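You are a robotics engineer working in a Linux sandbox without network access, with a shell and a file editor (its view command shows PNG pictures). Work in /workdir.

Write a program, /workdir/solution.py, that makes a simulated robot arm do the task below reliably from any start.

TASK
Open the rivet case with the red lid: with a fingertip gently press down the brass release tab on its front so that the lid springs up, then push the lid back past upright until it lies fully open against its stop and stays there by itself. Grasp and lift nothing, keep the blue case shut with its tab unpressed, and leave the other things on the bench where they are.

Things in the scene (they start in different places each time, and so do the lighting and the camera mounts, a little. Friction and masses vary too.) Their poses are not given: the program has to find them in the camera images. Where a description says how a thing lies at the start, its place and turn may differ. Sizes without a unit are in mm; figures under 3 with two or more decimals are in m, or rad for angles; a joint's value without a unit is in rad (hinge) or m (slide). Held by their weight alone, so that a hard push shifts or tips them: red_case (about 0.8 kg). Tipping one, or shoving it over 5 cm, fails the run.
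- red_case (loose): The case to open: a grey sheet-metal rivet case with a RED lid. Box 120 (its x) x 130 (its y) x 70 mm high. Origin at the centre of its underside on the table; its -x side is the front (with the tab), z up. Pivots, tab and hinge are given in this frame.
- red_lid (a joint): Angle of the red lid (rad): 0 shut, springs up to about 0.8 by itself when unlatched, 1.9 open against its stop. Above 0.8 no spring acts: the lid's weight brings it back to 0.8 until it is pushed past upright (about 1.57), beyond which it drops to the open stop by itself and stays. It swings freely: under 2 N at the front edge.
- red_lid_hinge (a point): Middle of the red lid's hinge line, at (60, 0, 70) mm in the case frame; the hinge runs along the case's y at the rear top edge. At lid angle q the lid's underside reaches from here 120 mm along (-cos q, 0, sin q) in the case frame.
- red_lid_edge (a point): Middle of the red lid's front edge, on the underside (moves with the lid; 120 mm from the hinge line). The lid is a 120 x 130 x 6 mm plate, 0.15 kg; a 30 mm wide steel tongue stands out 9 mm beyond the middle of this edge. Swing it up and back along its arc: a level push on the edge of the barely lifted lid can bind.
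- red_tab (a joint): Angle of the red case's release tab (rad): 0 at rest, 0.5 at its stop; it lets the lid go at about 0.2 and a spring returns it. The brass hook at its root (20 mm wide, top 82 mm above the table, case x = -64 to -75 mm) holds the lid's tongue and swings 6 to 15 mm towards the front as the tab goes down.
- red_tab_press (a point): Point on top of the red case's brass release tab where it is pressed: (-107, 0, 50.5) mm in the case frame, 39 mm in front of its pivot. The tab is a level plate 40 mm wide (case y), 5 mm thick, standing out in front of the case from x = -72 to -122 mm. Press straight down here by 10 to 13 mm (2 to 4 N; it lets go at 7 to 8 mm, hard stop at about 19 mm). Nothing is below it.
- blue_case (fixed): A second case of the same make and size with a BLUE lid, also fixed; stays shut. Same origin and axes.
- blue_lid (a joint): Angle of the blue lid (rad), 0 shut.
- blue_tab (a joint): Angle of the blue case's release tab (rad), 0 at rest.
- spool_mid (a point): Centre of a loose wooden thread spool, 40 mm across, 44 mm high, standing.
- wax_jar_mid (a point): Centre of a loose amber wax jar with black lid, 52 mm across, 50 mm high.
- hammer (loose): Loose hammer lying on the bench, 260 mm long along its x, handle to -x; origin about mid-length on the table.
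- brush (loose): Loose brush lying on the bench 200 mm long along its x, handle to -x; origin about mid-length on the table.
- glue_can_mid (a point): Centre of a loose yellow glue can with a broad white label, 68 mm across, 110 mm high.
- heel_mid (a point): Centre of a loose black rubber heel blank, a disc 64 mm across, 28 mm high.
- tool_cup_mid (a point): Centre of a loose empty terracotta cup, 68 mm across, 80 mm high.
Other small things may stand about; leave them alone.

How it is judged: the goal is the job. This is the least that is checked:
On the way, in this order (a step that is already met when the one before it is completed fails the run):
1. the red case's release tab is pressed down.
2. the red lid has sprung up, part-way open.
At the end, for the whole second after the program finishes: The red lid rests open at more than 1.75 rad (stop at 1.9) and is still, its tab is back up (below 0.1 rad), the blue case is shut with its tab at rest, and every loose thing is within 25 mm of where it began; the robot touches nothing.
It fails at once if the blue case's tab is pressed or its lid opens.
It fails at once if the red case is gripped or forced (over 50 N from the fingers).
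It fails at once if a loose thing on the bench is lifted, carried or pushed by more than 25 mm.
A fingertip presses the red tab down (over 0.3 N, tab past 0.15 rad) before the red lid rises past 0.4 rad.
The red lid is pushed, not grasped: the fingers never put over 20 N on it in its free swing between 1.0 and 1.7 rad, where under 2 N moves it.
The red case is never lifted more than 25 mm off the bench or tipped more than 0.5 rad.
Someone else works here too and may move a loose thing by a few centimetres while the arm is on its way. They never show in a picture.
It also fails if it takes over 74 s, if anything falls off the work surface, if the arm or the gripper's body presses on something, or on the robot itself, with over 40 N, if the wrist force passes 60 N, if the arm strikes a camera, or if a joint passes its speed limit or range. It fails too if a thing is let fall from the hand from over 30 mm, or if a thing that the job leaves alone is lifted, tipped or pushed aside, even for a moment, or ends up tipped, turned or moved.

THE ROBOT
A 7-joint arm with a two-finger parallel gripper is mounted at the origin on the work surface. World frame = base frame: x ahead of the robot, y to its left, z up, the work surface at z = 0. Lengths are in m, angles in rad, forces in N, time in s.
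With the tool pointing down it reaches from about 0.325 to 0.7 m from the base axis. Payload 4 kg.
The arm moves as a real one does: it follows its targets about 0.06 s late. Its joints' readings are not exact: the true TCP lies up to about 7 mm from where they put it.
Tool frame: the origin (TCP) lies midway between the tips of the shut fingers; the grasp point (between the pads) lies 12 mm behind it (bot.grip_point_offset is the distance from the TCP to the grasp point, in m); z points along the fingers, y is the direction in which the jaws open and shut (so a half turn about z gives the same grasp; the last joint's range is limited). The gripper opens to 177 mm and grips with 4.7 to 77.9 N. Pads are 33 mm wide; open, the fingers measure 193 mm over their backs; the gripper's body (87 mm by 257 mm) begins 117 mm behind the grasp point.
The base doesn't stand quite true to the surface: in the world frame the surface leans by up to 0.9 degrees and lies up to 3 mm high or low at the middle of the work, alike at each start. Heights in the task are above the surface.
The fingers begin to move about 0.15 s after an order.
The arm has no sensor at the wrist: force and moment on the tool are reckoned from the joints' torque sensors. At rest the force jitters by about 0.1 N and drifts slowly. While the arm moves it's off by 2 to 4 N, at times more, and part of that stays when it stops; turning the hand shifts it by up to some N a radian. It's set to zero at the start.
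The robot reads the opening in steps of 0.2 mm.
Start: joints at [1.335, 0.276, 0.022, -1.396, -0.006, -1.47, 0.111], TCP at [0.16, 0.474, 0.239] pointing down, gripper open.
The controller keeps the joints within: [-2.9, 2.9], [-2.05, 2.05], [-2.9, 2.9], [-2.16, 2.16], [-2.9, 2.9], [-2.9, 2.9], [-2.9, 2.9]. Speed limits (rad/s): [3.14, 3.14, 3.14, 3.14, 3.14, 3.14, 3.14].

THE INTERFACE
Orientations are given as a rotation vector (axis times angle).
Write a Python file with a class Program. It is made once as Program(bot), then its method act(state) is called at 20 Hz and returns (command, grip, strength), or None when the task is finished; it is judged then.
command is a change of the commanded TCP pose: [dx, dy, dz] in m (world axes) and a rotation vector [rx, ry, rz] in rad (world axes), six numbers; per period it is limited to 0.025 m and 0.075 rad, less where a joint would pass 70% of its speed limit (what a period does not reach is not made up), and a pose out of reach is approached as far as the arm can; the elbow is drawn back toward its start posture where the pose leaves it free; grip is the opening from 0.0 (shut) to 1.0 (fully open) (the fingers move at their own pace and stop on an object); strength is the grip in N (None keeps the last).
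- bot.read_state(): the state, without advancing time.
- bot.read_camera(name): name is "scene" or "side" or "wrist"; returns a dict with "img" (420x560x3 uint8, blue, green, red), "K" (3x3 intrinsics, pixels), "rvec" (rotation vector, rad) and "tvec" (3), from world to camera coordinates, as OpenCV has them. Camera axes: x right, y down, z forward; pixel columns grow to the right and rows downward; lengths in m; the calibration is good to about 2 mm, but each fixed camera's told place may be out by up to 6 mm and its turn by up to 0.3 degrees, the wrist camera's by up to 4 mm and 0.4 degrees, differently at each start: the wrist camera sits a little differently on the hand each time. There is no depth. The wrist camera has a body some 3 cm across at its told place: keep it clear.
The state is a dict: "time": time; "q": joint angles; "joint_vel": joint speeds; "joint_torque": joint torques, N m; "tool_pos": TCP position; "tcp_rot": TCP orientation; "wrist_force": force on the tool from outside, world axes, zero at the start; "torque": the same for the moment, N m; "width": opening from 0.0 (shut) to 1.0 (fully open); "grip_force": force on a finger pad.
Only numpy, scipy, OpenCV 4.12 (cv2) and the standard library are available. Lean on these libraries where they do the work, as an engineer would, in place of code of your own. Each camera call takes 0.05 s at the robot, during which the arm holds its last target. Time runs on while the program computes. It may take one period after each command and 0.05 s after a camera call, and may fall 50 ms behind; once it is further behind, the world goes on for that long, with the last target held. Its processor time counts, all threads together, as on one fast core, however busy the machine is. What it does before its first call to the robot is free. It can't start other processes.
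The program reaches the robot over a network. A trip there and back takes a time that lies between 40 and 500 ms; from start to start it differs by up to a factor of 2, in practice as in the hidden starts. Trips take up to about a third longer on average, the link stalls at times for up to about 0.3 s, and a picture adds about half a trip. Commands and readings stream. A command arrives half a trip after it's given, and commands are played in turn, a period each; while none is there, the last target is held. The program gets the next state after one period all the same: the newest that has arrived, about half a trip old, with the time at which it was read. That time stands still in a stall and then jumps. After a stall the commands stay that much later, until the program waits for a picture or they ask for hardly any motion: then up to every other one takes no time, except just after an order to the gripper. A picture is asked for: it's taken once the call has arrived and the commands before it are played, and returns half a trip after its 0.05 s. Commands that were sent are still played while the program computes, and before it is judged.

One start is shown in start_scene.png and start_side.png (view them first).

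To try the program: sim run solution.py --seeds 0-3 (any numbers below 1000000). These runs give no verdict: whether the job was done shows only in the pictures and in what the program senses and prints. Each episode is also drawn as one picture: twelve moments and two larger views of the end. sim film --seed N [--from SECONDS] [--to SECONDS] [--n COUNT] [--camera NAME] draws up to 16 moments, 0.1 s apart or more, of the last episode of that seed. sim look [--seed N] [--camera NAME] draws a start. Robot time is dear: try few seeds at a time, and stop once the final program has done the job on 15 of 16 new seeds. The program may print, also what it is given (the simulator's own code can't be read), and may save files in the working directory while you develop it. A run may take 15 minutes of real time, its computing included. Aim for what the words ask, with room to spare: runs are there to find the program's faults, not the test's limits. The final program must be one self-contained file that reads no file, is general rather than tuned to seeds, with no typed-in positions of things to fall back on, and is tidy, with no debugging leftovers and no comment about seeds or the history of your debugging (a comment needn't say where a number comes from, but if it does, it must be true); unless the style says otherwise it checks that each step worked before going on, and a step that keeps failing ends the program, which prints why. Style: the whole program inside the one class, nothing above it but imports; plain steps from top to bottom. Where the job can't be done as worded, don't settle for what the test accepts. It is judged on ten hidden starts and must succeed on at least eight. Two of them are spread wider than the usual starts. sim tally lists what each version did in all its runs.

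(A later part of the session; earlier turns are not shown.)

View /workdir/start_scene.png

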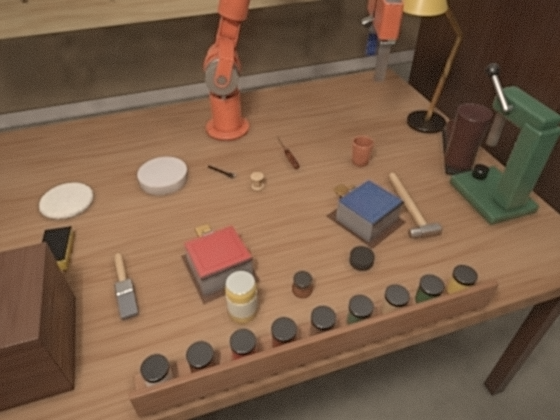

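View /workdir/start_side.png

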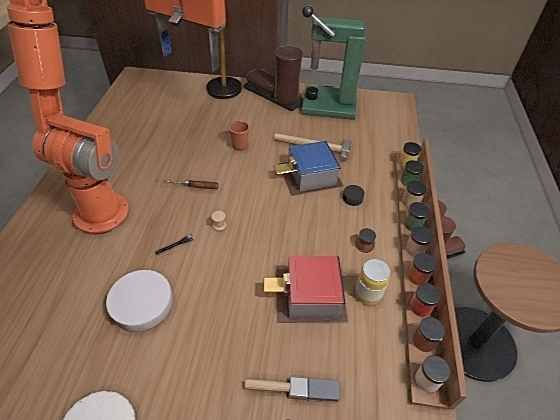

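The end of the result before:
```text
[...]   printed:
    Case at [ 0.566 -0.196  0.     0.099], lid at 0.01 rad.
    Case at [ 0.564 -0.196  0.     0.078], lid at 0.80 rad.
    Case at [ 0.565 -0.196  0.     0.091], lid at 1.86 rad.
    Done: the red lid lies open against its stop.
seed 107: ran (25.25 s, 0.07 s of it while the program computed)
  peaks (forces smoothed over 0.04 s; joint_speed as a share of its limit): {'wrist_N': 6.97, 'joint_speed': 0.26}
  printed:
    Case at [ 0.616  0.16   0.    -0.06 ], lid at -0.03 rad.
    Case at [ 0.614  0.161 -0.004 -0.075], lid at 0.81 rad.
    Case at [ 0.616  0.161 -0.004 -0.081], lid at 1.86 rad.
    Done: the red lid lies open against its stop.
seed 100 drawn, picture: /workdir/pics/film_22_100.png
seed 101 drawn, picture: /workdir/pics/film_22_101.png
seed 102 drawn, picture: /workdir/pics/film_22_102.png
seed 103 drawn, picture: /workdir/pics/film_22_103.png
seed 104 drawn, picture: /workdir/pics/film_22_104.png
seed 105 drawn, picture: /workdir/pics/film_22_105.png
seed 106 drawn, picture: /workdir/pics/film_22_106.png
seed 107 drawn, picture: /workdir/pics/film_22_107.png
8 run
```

```bash
cd /workdir; sim run solution.py --seeds 108-115 | grep -v drawn; python3 - <<'E'
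import cv2,numpy as np,glob
for k,seeds in enumerate((range(100,108),range(108,116))):
    T=[]
    for s in seeds:
        im=cv2.imread(sorted(glob.glob(f'pics/film_*_{s}.png'))[-1])
        a,b=im[:225,:300],im[450:675,900:]
        T.append(np.hstack([np.vstack([a,b]),im[675:,:600]]))
    cv2.imwrite(f'end{k}.png',np.vstack([np.hstack(T[i:i+2]) for i in (0,2,4,6)]))
E
sim tally
```

View /workdir/end0.png

View /workdir/end1.png

```text
seed 108: ran (24.66 s, 0.05 s of it while the program computed)
  peaks (forces smoothed over 0.04 s; joint_speed as a share of its limit): {'wrist_N': 3.44, 'joint_speed': 0.28}
  printed:
    Case at [ 0.483  0.141  0.    -0.379], lid at -0.08 rad.
    Case at [ 0.482  0.142 -0.005 -0.368], lid at 0.81 rad.
    Case at [ 0.485  0.14  -0.005 -0.379], lid at 1.83 rad.
    Done: the red lid lies open against its stop.
seed 109: ran (25.32 s, 0.06 s of it while the program computed)
  peaks (forces smoothed over 0.04 s; joint_speed as a share of its limit): {'wrist_N': 3.69, 'joint_speed': 0.25}
  printed:
    Case at [ 0.642 -0.099  0.     0.271], lid at -0.01 rad.
    Case at [ 0.639 -0.099 -0.     0.254], lid at 0.80 rad.
    Case at [ 0.64  -0.098 -0.     0.256], lid at 1.86 rad.
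    Done: the red lid lies open against its stop.
seed 110: ran (26.09 s, 0.05 s of it while the program computed)
  peaks (forces smoothed over 0.04 s; joint_speed as a share of its limit): {'wrist_N': 2.96, 'joint_speed': 0.26}
  printed:
    Case at [ 0.625 -0.009  0.     0.437], lid at 0.00 rad.
    Case at [ 0.622 -0.009  0.001  0.423], lid at 0.80 rad.
    Case at [ 0.624 -0.01   0.001  0.439], lid at 1.86 rad.
    Done: the red lid lies open against its stop.
seed 111: ran (25.28 s, 0.07 s of it while the program computed)
  peaks (forces smoothed over 0.04 s; joint_speed as a share of its limit): {'wrist_N': 3.5, 'joint_speed': 0.28}
  printed:
    Case at [0.517 0.216 0.    0.226], lid at -0.06 rad.
    Case at [ 0.511  0.216 -0.003  0.229], lid at 0.83 rad.
    Case at [ 0.515  0.216 -0.003  0.213], lid at 1.86 rad.
    Done: the red lid lies open against its stop.
seed 112: ran (24.21 s, 0.05 s of it while the program computed)
  peaks (forces smoothed over 0.04 s; joint_speed as a share of its limit): {'wrist_N': 3.77, 'joint_speed': 0.27}
  printed:
    Case at [ 0.483  0.255  0.    -0.102], lid at -0.08 rad.
    Case at [ 0.481  0.256 -0.003 -0.105], lid at 0.83 rad.
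    Case at [ 0.484  0.254 -0.003 -0.111], lid at 1.83 rad.
    Done: the red lid lies open against its stop.
seed 113: ran (24.06 s, 0.07 s of it while the program computed)
  peaks (forces smoothed over 0.04 s; joint_speed as a share of its limit): {'wrist_N': 7.13, 'joint_speed': 0.28}
  printed:
    Case at [0.515 0.207 0.    0.171], lid at -0.08 rad.
    Case at [ 0.51   0.206 -0.002  0.176], lid at 0.84 rad.
    Case at [ 0.515  0.208 -0.002  0.159], lid at 1.84 rad.
    Done: the red lid lies open against its stop.
seed 114: ran (25.39 s, 0.07 s of it while the program computed)
  peaks (forces smoothed over 0.04 s; joint_speed as a share of its limit): {'wrist_N': 3.43, 'joint_speed': 0.27}
  printed:
    Case at [ 0.549 -0.09   0.     0.183], lid at -0.02 rad.
    Case at [ 0.547 -0.09  -0.003  0.163], lid at 0.81 rad.
    Case at [ 0.549 -0.089 -0.003  0.181], lid at 1.83 rad.
    Done: the red lid lies open against its stop.
seed 115: ran (27.44 s, 0.07 s of it while the program computed)
  peaks (forces smoothed over 0.04 s; joint_speed as a share of its limit): {'wrist_N': 4.53, 'joint_speed': 0.28}
  printed:
    Case at [ 0.618 -0.122  0.     0.481], lid at -0.07 rad.
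    Case at [ 0.618 -0.122 -0.005  0.471], lid at 0.79 rad.
    Case at [ 0.619 -0.12  -0.005  0.464], lid at 1.85 rad.
    Done: the red lid lies open against its stop.
8 run
version 1, probe.py: 2 runs, on seeds 0-1; peak wrist force 0 N, highest fall 0 mm, largest shift of a thing to be left alone 0 mm
version 2, probe2.py: 2 runs, on seeds 0-1; peak wrist force 3 N, highest fall 0 mm, largest shift of a thing to be left alone 0 mm
version 3, probe3.py: 2 runs, on seeds 2-3; peak wrist force 3 N, highest fall 0 mm, largest shift of a thing to be left alone 0 mm
version 4, dbg.py: 6 runs, on seeds 4-9; peak wrist force 6 N, highest fall 0 mm, largest shift of a thing to be left alone 0 mm
version 5, fault.py: 2 runs, on seeds 10-11; peak wrist force 5 N, highest fall 0 mm, largest shift of a thing to be left alone 0 mm
version 6, solution.py as it stands: 16 runs, on seeds 100-115; peak wrist force 7 N, highest fall 0 mm, largest shift of a thing to be left alone 0 mm
```

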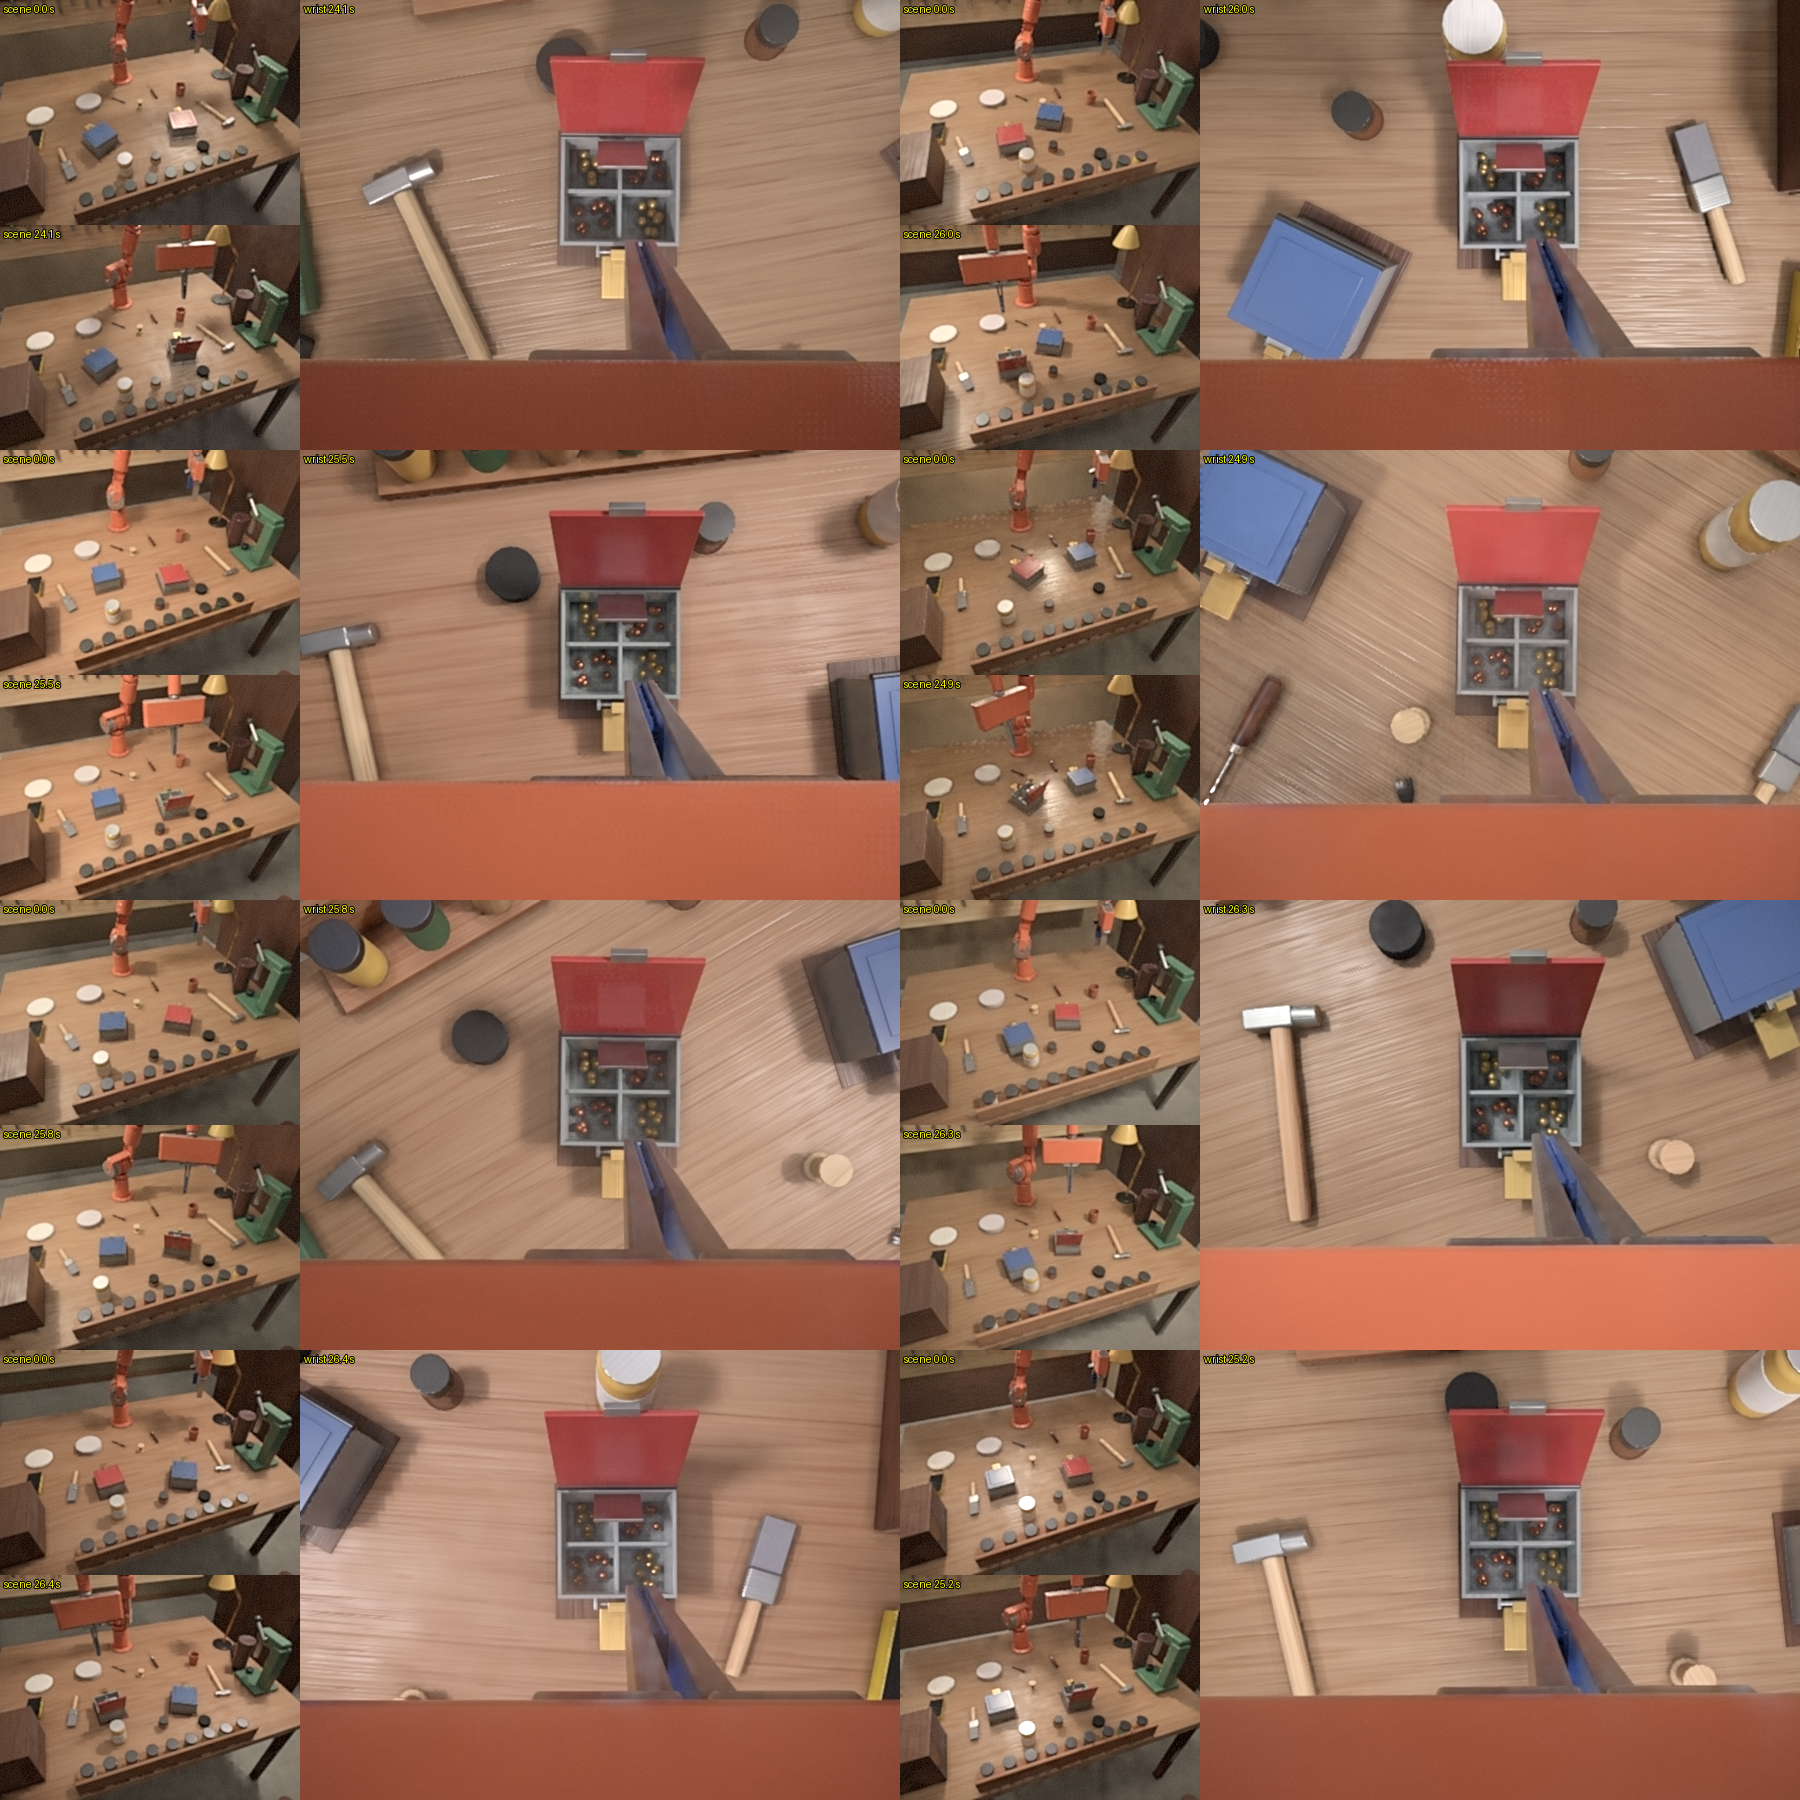

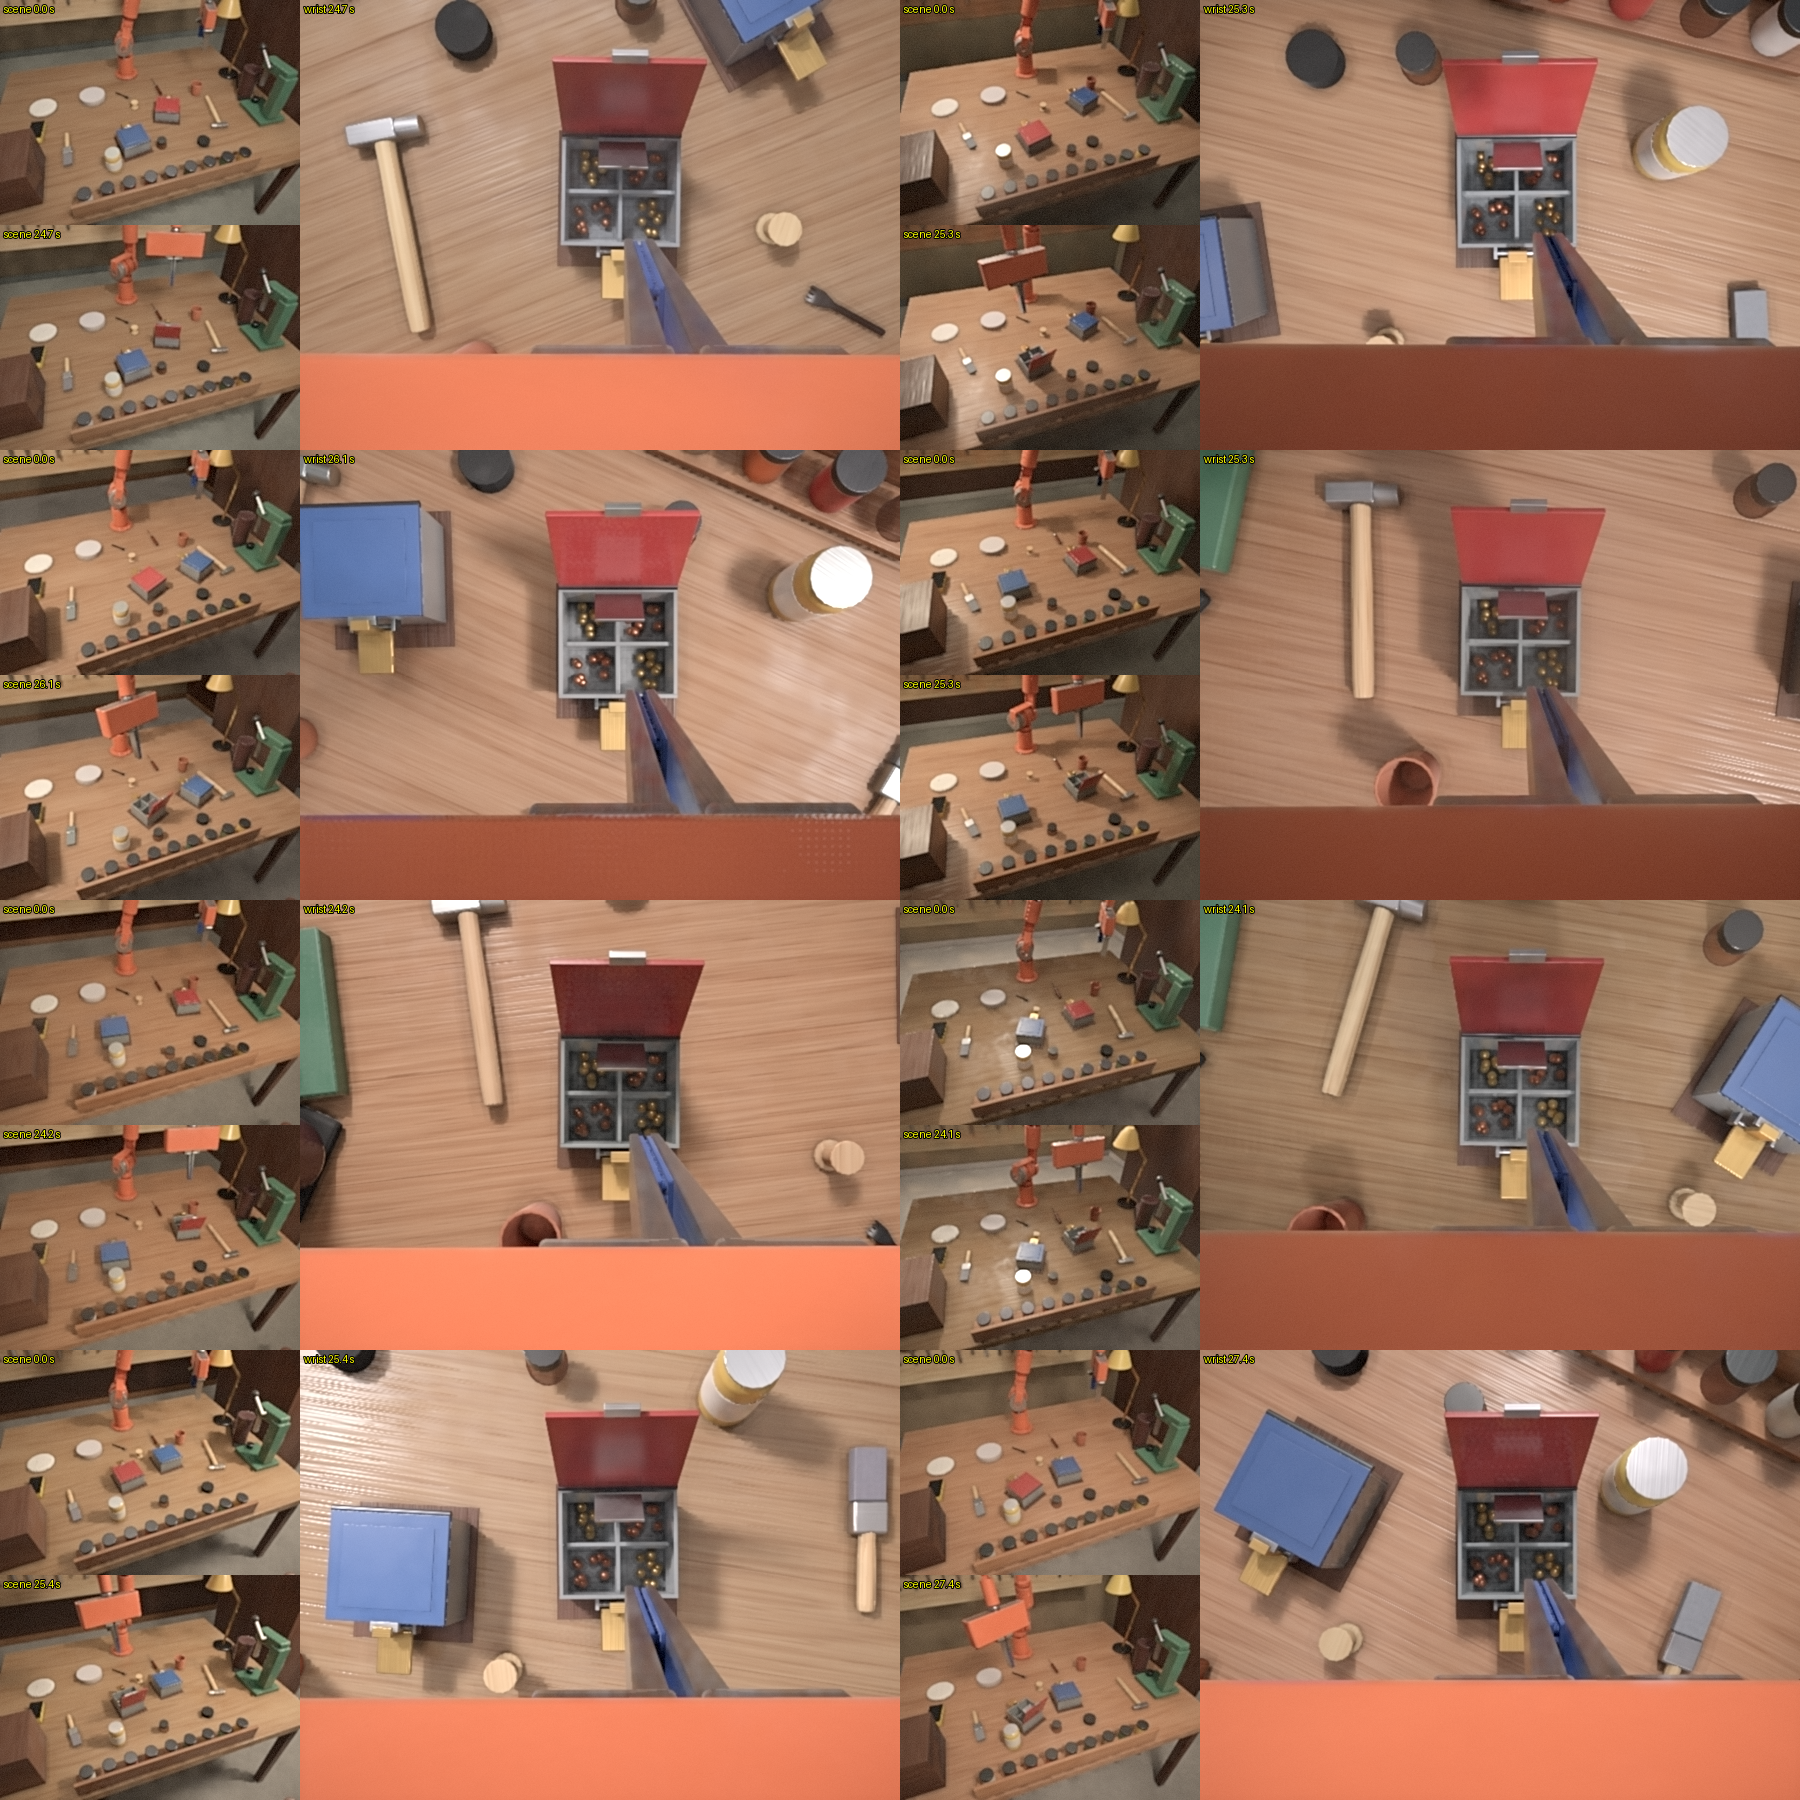

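```bash
cd /workdir; cat solution.py; rm -rf data __pycache__ probe*.py t[1-5].py exp.py mont.py mkdbg.py dbg.py fault.py m.png z.png end?.png; ls
```

```text
import cv2
import numpy as np
from scipy.ndimage import map_coordinates
from scipy.optimize import least_squares
from scipy.spatial.transform import Rotation


class Program:
    """Opens the red rivet case with shut fingers: presses the tab, then swings the lid over.

    Lengths are in m and angles in rad. `case` is the case's pose (x, y, z, yaw) in the world.
    A hand pose is a pair (TCP position, Rotation). The steps are generators of commands.
    """

    class Failed(Exception):
        """A step did not work; the message says why."""

    PERIOD = 0.05
    TIME_LIMIT = 71.0
    FORCE_LIMIT = 15.0

    # The case, in its own frame.
    HINGE = np.array([0.060, 0.0, 0.070])
    LID_LENGTH, LID_WIDTH, LID_THICKNESS = 0.120, 0.130, 0.006
    LID_TOP = 0.076
    HINGE_BAR = 0.004  # hides this much of the lid
    TAB_TOP = 0.0505
    SHUT, SPRUNG, OPEN = 0.0, 0.8, 1.9
    SEEN_SPRUNG, SEEN_OPEN = 0.5, 1.75  # least measured lid angles that count

    # The shut fingertip is a flat blade. Its front corner (tool frame) does all the touching.
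    CORNER = np.array([0.014, 0.0, 0.0])
    PRESS_X = -0.104
    PRESS_DEPTH = 0.0115
    SWING_RADIUS = 0.100
    SWING_END = 1.75

    # How far along the case's x the fingertip stands while the wrist camera looks at the lid.
    FRONT_VIEW, REAR_VIEW = -0.115, -0.045

    def __init__(self, bot):
        cv2.setNumThreads(1)
        self.bot = bot
        self.state = None
        self.pose = None
        self.rest_force = None
        self.steps = self.job()

    def act(self, state):
        self.state = state
        try:
            if state["time"] > self.TIME_LIMIT:
                raise self.Failed("out of time")
            return next(self.steps), 0.0, 20.0
        except StopIteration:
            print("Done: the red lid lies open against its stop.")
        except self.Failed as why:
            print(f"Stopped: {why}.")
        return None

    # ------------------------------------------------------------------ the job

    def job(self):
        # 1. Find the red case with the fixed cameras, then look at it from above.
        case = yield from self.find_case()
        case, _ = yield from self.inspect(case, self.FRONT_VIEW)

        # 2. Press the tab until the lid has sprung up.
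        depth = self.PRESS_DEPTH
        for _ in range(4):
            case, pressed = yield from self.press_tab(case, depth)
            case, angle = yield from self.inspect(case, self.FRONT_VIEW)
            if angle > self.SEEN_SPRUNG:
                break
            if pressed:
                depth += 0.0025
        else:
            raise self.Failed("the lid is still shut after four tries at the tab")

        # 3. Swing the lid past upright until it stays open by itself.
        for _ in range(3):
            yield from self.swing_lid(case)
            case, angle = yield from self.inspect(case, self.REAR_VIEW)
            if angle > self.SEEN_OPEN:
                return
        raise self.Failed(f"the lid stands at {angle:.2f} rad after three pushes")

    def find_case(self):
        """Rough pose of the shut case from whichever fixed camera sees its lid best."""
        for _ in range(3):
            shots = [(yield from self.picture("side")), (yield from self.picture("scene"))]
            found = [lid for shot in shots for lid in self.shut_lids(shot)]
            if found:
                _, case = min(found, key=lambda lid: lid[0])
                return self.turn_to_tab(shots, case)
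        raise self.Failed("neither fixed camera shows a shut red lid")

    def inspect(self, case, view_x):
        """Case pose and lid angle as seen from above; tries other viewpoints if the view is poor."""
        for aside, height in ((0.0, 0.32), (0.08, 0.38), (0.16, 0.38)):
            corner = [view_x, -np.sign(case[1]) * aside, height]
            if not (yield from self.move(self.hand(case, corner, tilt=0.2), speed=0.2)):
                raise self.Failed("the hand met something on its way to look at the case")
            shot = yield from self.picture("wrist")
            seen = self.fit_outline(shot, case)
            if seen is not None:
                case, angle = seen
                if angle < self.SEEN_SPRUNG:
                    case = self.turn_to_tab([shot], case)
                print(f"Case at {np.round(case, 3)}, lid at {angle:.2f} rad.")
                return case, angle
        raise self.Failed("the wrist camera cannot make out the red lid")

    def press_tab(self, case, depth):
        """Presses the tab and lifts off again. Returns the refined pose and whether it pressed."""
        above_hook, above_tab = 0.105, self.TAB_TOP + 0.012

        def over_tab(height):
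            return self.hand(case, [self.PRESS_X, 0, height])

        # Come down in two stages and look at each, as the case may have been moved meanwhile.
        for height, speed in ((above_hook, 0.12), (above_tab, 0.04)):
            if not (yield from self.move(over_tab(height), speed)):
                print("The hand met something above the tab.")
                return case, False
            shot = yield from self.picture("wrist")
            if np.linalg.norm(self.pose[0] - over_tab(height)[0]) > 0.01:
                raise self.Failed("the arm cannot reach the tab")
            closer = self.fit_edges(shot, case)
            if closer is None:
                print("The case is not where it was.")
                yield from self.move(over_tab(above_hook), speed=0.06)
                return case, False
            case = closer

        yield from self.move(over_tab(above_tab), speed=0.03)
        pressed = yield from self.move(over_tab(self.TAB_TOP - depth), speed=0.02)
        yield from self.hold(0.7)
        yield from self.move(over_tab(above_hook), speed=0.06)
        return case, pressed

    def swing_lid(self, case):
        """Meets the lid's edge along a tangent, then carries it along its arc about the hinge."""
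        lead_in = 0.5

        def path(share):
            sweep = np.interp(share, [0, 1], [self.SPRUNG - lead_in, self.SWING_END])
            angle = max(sweep, self.SPRUNG)
            along, across = self.lid_axes(angle)
            corner = self.HINGE + self.SWING_RADIUS * (along + (sweep - angle) * across)
            return self.hand(case, corner, tilt=0.1 + 0.25 * share)

        if (yield from self.move(path(0.0), speed=0.12)) and (yield from self.follow(path, seconds=4.0)):
            yield from self.hold(0.5)
        else:
            print("The hand met more than the lid's weight.")

    # ------------------------------------------------------------------ motion

    def hand(self, case, corner, tilt=0.0):
        """Hand pose with the fingertip's corner at a point of the case frame, tip leading by `tilt`."""
        turn = Rotation.from_euler("xyz", [np.pi, -tilt, case[3]])
        return self.to_world(case, corner) - turn.apply(self.CORNER), turn

    def move(self, goal, speed):
        """Straight move at the given mean speed; False if it was blocked."""
        position, turn = self.pose
        shift, spin = goal[0] - position, (goal[1] * turn.inv()).as_rotvec()
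        seconds = max(np.linalg.norm(shift) / speed, np.linalg.norm(spin) / 0.6, 0.3)
        return (yield from self.follow(
            lambda share: (position + share * shift, Rotation.from_rotvec(share * spin) * turn), seconds))

    def follow(self, path, seconds):
        """Runs smoothly from path(0) to path(1). On too much force it backs out and returns False."""
        behind = []
        for phase in np.linspace(0, np.pi, round(seconds / self.PERIOD) + 1)[1:]:
            behind.append(self.pose)
            yield self.command(path((1 - np.cos(phase)) / 2))
            if np.linalg.norm(self.state["wrist_force"] - self.rest_force) > self.FORCE_LIMIT:
                for pose in reversed(behind):
                    yield self.command(pose)
                return False
        return True

    def command(self, pose):
        (position, turn), self.pose = self.pose, pose
        return np.r_[pose[0] - position, (pose[1] * turn.inv()).as_rotvec()]

    def hold(self, seconds):
        for _ in range(round(seconds / self.PERIOD)):
            yield np.zeros(6)

    # ------------------------------------------------------------------ vision

    def picture(self, camera):
        """Lets the arm come to rest, takes a picture and notes the hand's pose and force at rest."""
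        yield from self.hold(0.35)
        shot = self.bot.read_camera(camera)
        state = self.bot.read_state()
        self.pose = np.array(state["tool_pos"]), Rotation.from_rotvec(state["tcp_rot"])
        self.rest_force = np.array(state["wrist_force"])
        return self.with_colours(shot)

    @staticmethod
    def with_colours(shot):
        """Adds 'red', a mask of the red paint, and 'crimson', high on that paint and low on brass."""
        smooth = cv2.GaussianBlur(shot["img"], (0, 0), 1.0).astype(np.float32) / 255
        _, a, b = cv2.split(cv2.cvtColor(smooth, cv2.COLOR_BGR2Lab))
        red = (a > 14) & (b < 0.75 * a) & (b > -0.5 * a)
        return dict(shot, red=red.astype(np.uint8), crimson=a - b)

    def shut_lids(self, shot):
        """(misfit, case) for each red patch with the shut lid's size; yaw is up to quarter turns."""
        turn = Rotation.from_rotvec(np.ravel(shot["rvec"])).as_matrix()
        lid_plane = shot["K"] @ np.c_[turn[:, :2], turn[:, 2] * self.LID_TOP + np.ravel(shot["tvec"])]
        for contour in cv2.findContours(shot["red"], cv2.RETR_EXTERNAL, cv2.CHAIN_APPROX_SIMPLE)[0]:
            if cv2.contourArea(contour) < 300:
                continue
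            outline = cv2.perspectiveTransform(contour.astype(np.float32), np.linalg.inv(lid_plane))
            centre, sides, degrees = cv2.minAreaRect(outline)
            sizes = np.r_[sides, np.sqrt(cv2.contourArea(outline))]
            misfit = np.abs(sizes - (self.LID_LENGTH + self.LID_WIDTH) / 2).max()
            if misfit < 0.04:
                yield misfit, np.array([*centre, 0.0, np.radians(degrees)])

    def turn_to_tab(self, shots, case):
        """Of the two quarter turns that face the robot, the one with brass where the tab belongs."""
        tab = [[x, y, self.TAB_TOP] for x in np.linspace(-0.115, -0.09, 6) for y in np.linspace(-0.012, 0.012, 6)]

        def crimson(pose):
            return sum(np.nansum(self.sample(shot["crimson"], self.project(shot, pose, tab))) for shot in shots)

        yaw = case[3] % (np.pi / 2)
        return min((np.r_[case[:3], yaw], np.r_[case[:3], yaw - np.pi / 2]), key=crimson)

    def fit_outline(self, shot, case):
        """(case, lid angle) that match the lid's outline in a wrist picture; None if none does."""
        position, turn = self.pose
        tip_row = self.project(shot, np.zeros(4), position + turn.apply(self.CORNER))[0, 1]
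        red = cv2.morphologyEx(shot["red"][:int(tip_row)], cv2.MORPH_OPEN, np.ones((3, 3), np.uint8))
        contours = cv2.findContours(red, cv2.RETR_EXTERNAL, cv2.CHAIN_APPROX_SIMPLE)[0]
        if not contours:
            return None
        outline = max(contours, key=cv2.contourArea)[:, 0]
        if outline.min() == 0 or np.any(outline.max(axis=0) + 1 == red.shape[::-1]):
            return None  # cut off by the picture's border or by the hand

        # Two convex outlines agree if they reach equally far in every direction.
        bearings = np.linspace(0, 2 * np.pi, 32, endpoint=False)
        directions = np.array([np.cos(bearings), np.sin(bearings)])
        reach = (outline @ directions).max(axis=0)

        def gaps(guess):
            x, y, yaw, angle = guess
            corners = self.project(shot, np.array([x, y, case[2], yaw]), self.lid_corners(angle))
            return (corners @ directions).max(axis=0) - reach

        yaw = case[3]
        starts = (yaw, self.SHUT), (yaw + np.pi / 2, self.SHUT), (yaw, self.SPRUNG), (yaw, self.OPEN)
        fits = [least_squares(gaps, [*case[:2], *start], x_scale=[1, 1, 10, 10], max_nfev=20) for start in starts]
        fits = [fit for fit in fits
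                if np.linalg.norm(fit.x[:2] - case[:2]) < 0.09
                and self.SHUT - 0.5 < fit.x[3] < self.OPEN + 0.3
                and np.std(fit.fun) < 3 and abs(fit.fun.mean()) < 5]
        if not fits:
            return None
        x, y, yaw, angle = min(fits, key=lambda fit: fit.cost).x
        return np.array([x, y, case[2], yaw]), angle

    def fit_edges(self, shot, case):
        """Refines the pose on the shut lid's front and side edges; None if they are not there."""
        front, side = -self.LID_LENGTH / 2, self.LID_WIDTH / 2
        points, outward = [], []
        for sign in (-1, 1):
            points += [[x, sign * side, self.LID_TOP] for x in np.linspace(front + 0.008, 0.045, 20)]
            points += [[front, sign * y, self.LID_TOP] for y in np.linspace(0.030, side - 0.008, 10)]
            outward += [[0, sign, 0]] * 20 + [[-1, 0, 0]] * 10
        points, outward = np.array(points), np.array(outward)

        def gaps(pose, edges, normals, seen):
            return np.sum((self.project(shot, pose, points) - edges) * normals, axis=1) * seen

        for search in (20, 6):
            pixels = self.project(shot, case, points)
            normals = self.project(shot, case, points + 0.001 * outward) - pixels
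            normals /= np.linalg.norm(normals, axis=1, keepdims=True)
            rays = pixels[:, None] + np.arange(-search, search, 0.25)[:, None] * normals[:, None]
            inner, outer = (self.sample(shot["crimson"], rays + way * normals[:, None]) for way in (-1.5, 1.5))
            drop = np.nan_to_num(inner - outer)
            edges, seen = rays[np.arange(len(rays)), drop.argmax(axis=1)], drop.max(axis=1) > 3
            fit = least_squares(gaps, case, args=(edges, normals, seen),
                                loss="soft_l1", f_scale=0.5, x_scale=[1, 1, 1, 10], max_nfev=40)
            case = fit.x
        agree = seen & (np.abs(fit.fun) < 1.5)
        per_edge = [agree[outward @ way > 0].sum() for way in ([-1, 0, 0], [0, 1, 0], [0, -1, 0])]
        return case if min(per_edge) >= 6 and abs(case[2]) < 0.02 else None

    # ------------------------------------------------------------------ geometry

    @staticmethod
    def lid_axes(angle):
        """Case-frame directions from the hinge to the lid's edge, and out of the lid's top."""
        return np.array([-np.cos(angle), 0, np.sin(angle)]), np.array([np.sin(angle), 0, np.cos(angle)])

    def lid_corners(self, angle):
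        along, across = self.lid_axes(angle)
        return [self.HINGE + length * along + thickness * across + [0, y, 0]
                for length in (self.HINGE_BAR, self.LID_LENGTH) for thickness in (0, self.LID_THICKNESS)
                for y in (-self.LID_WIDTH / 2, self.LID_WIDTH / 2)]

    @staticmethod
    def to_world(case, points):
        return Rotation.from_euler("z", case[3]).apply(points) + case[:3]

    def project(self, shot, case, points):
        """Pixels of case-frame points."""
        world = self.to_world(case, np.reshape(points, (-1, 3)))
        return cv2.projectPoints(world, shot["rvec"], shot["tvec"], shot["K"], None)[0][:, 0]

    @staticmethod
    def sample(image, pixels):
        """Image values at the pixels; NaN outside the picture."""
        return map_coordinates(image, [pixels[..., 1], pixels[..., 0]], order=1, cval=np.nan)
pics
solution.py
start_scene.png
start_side.png
```

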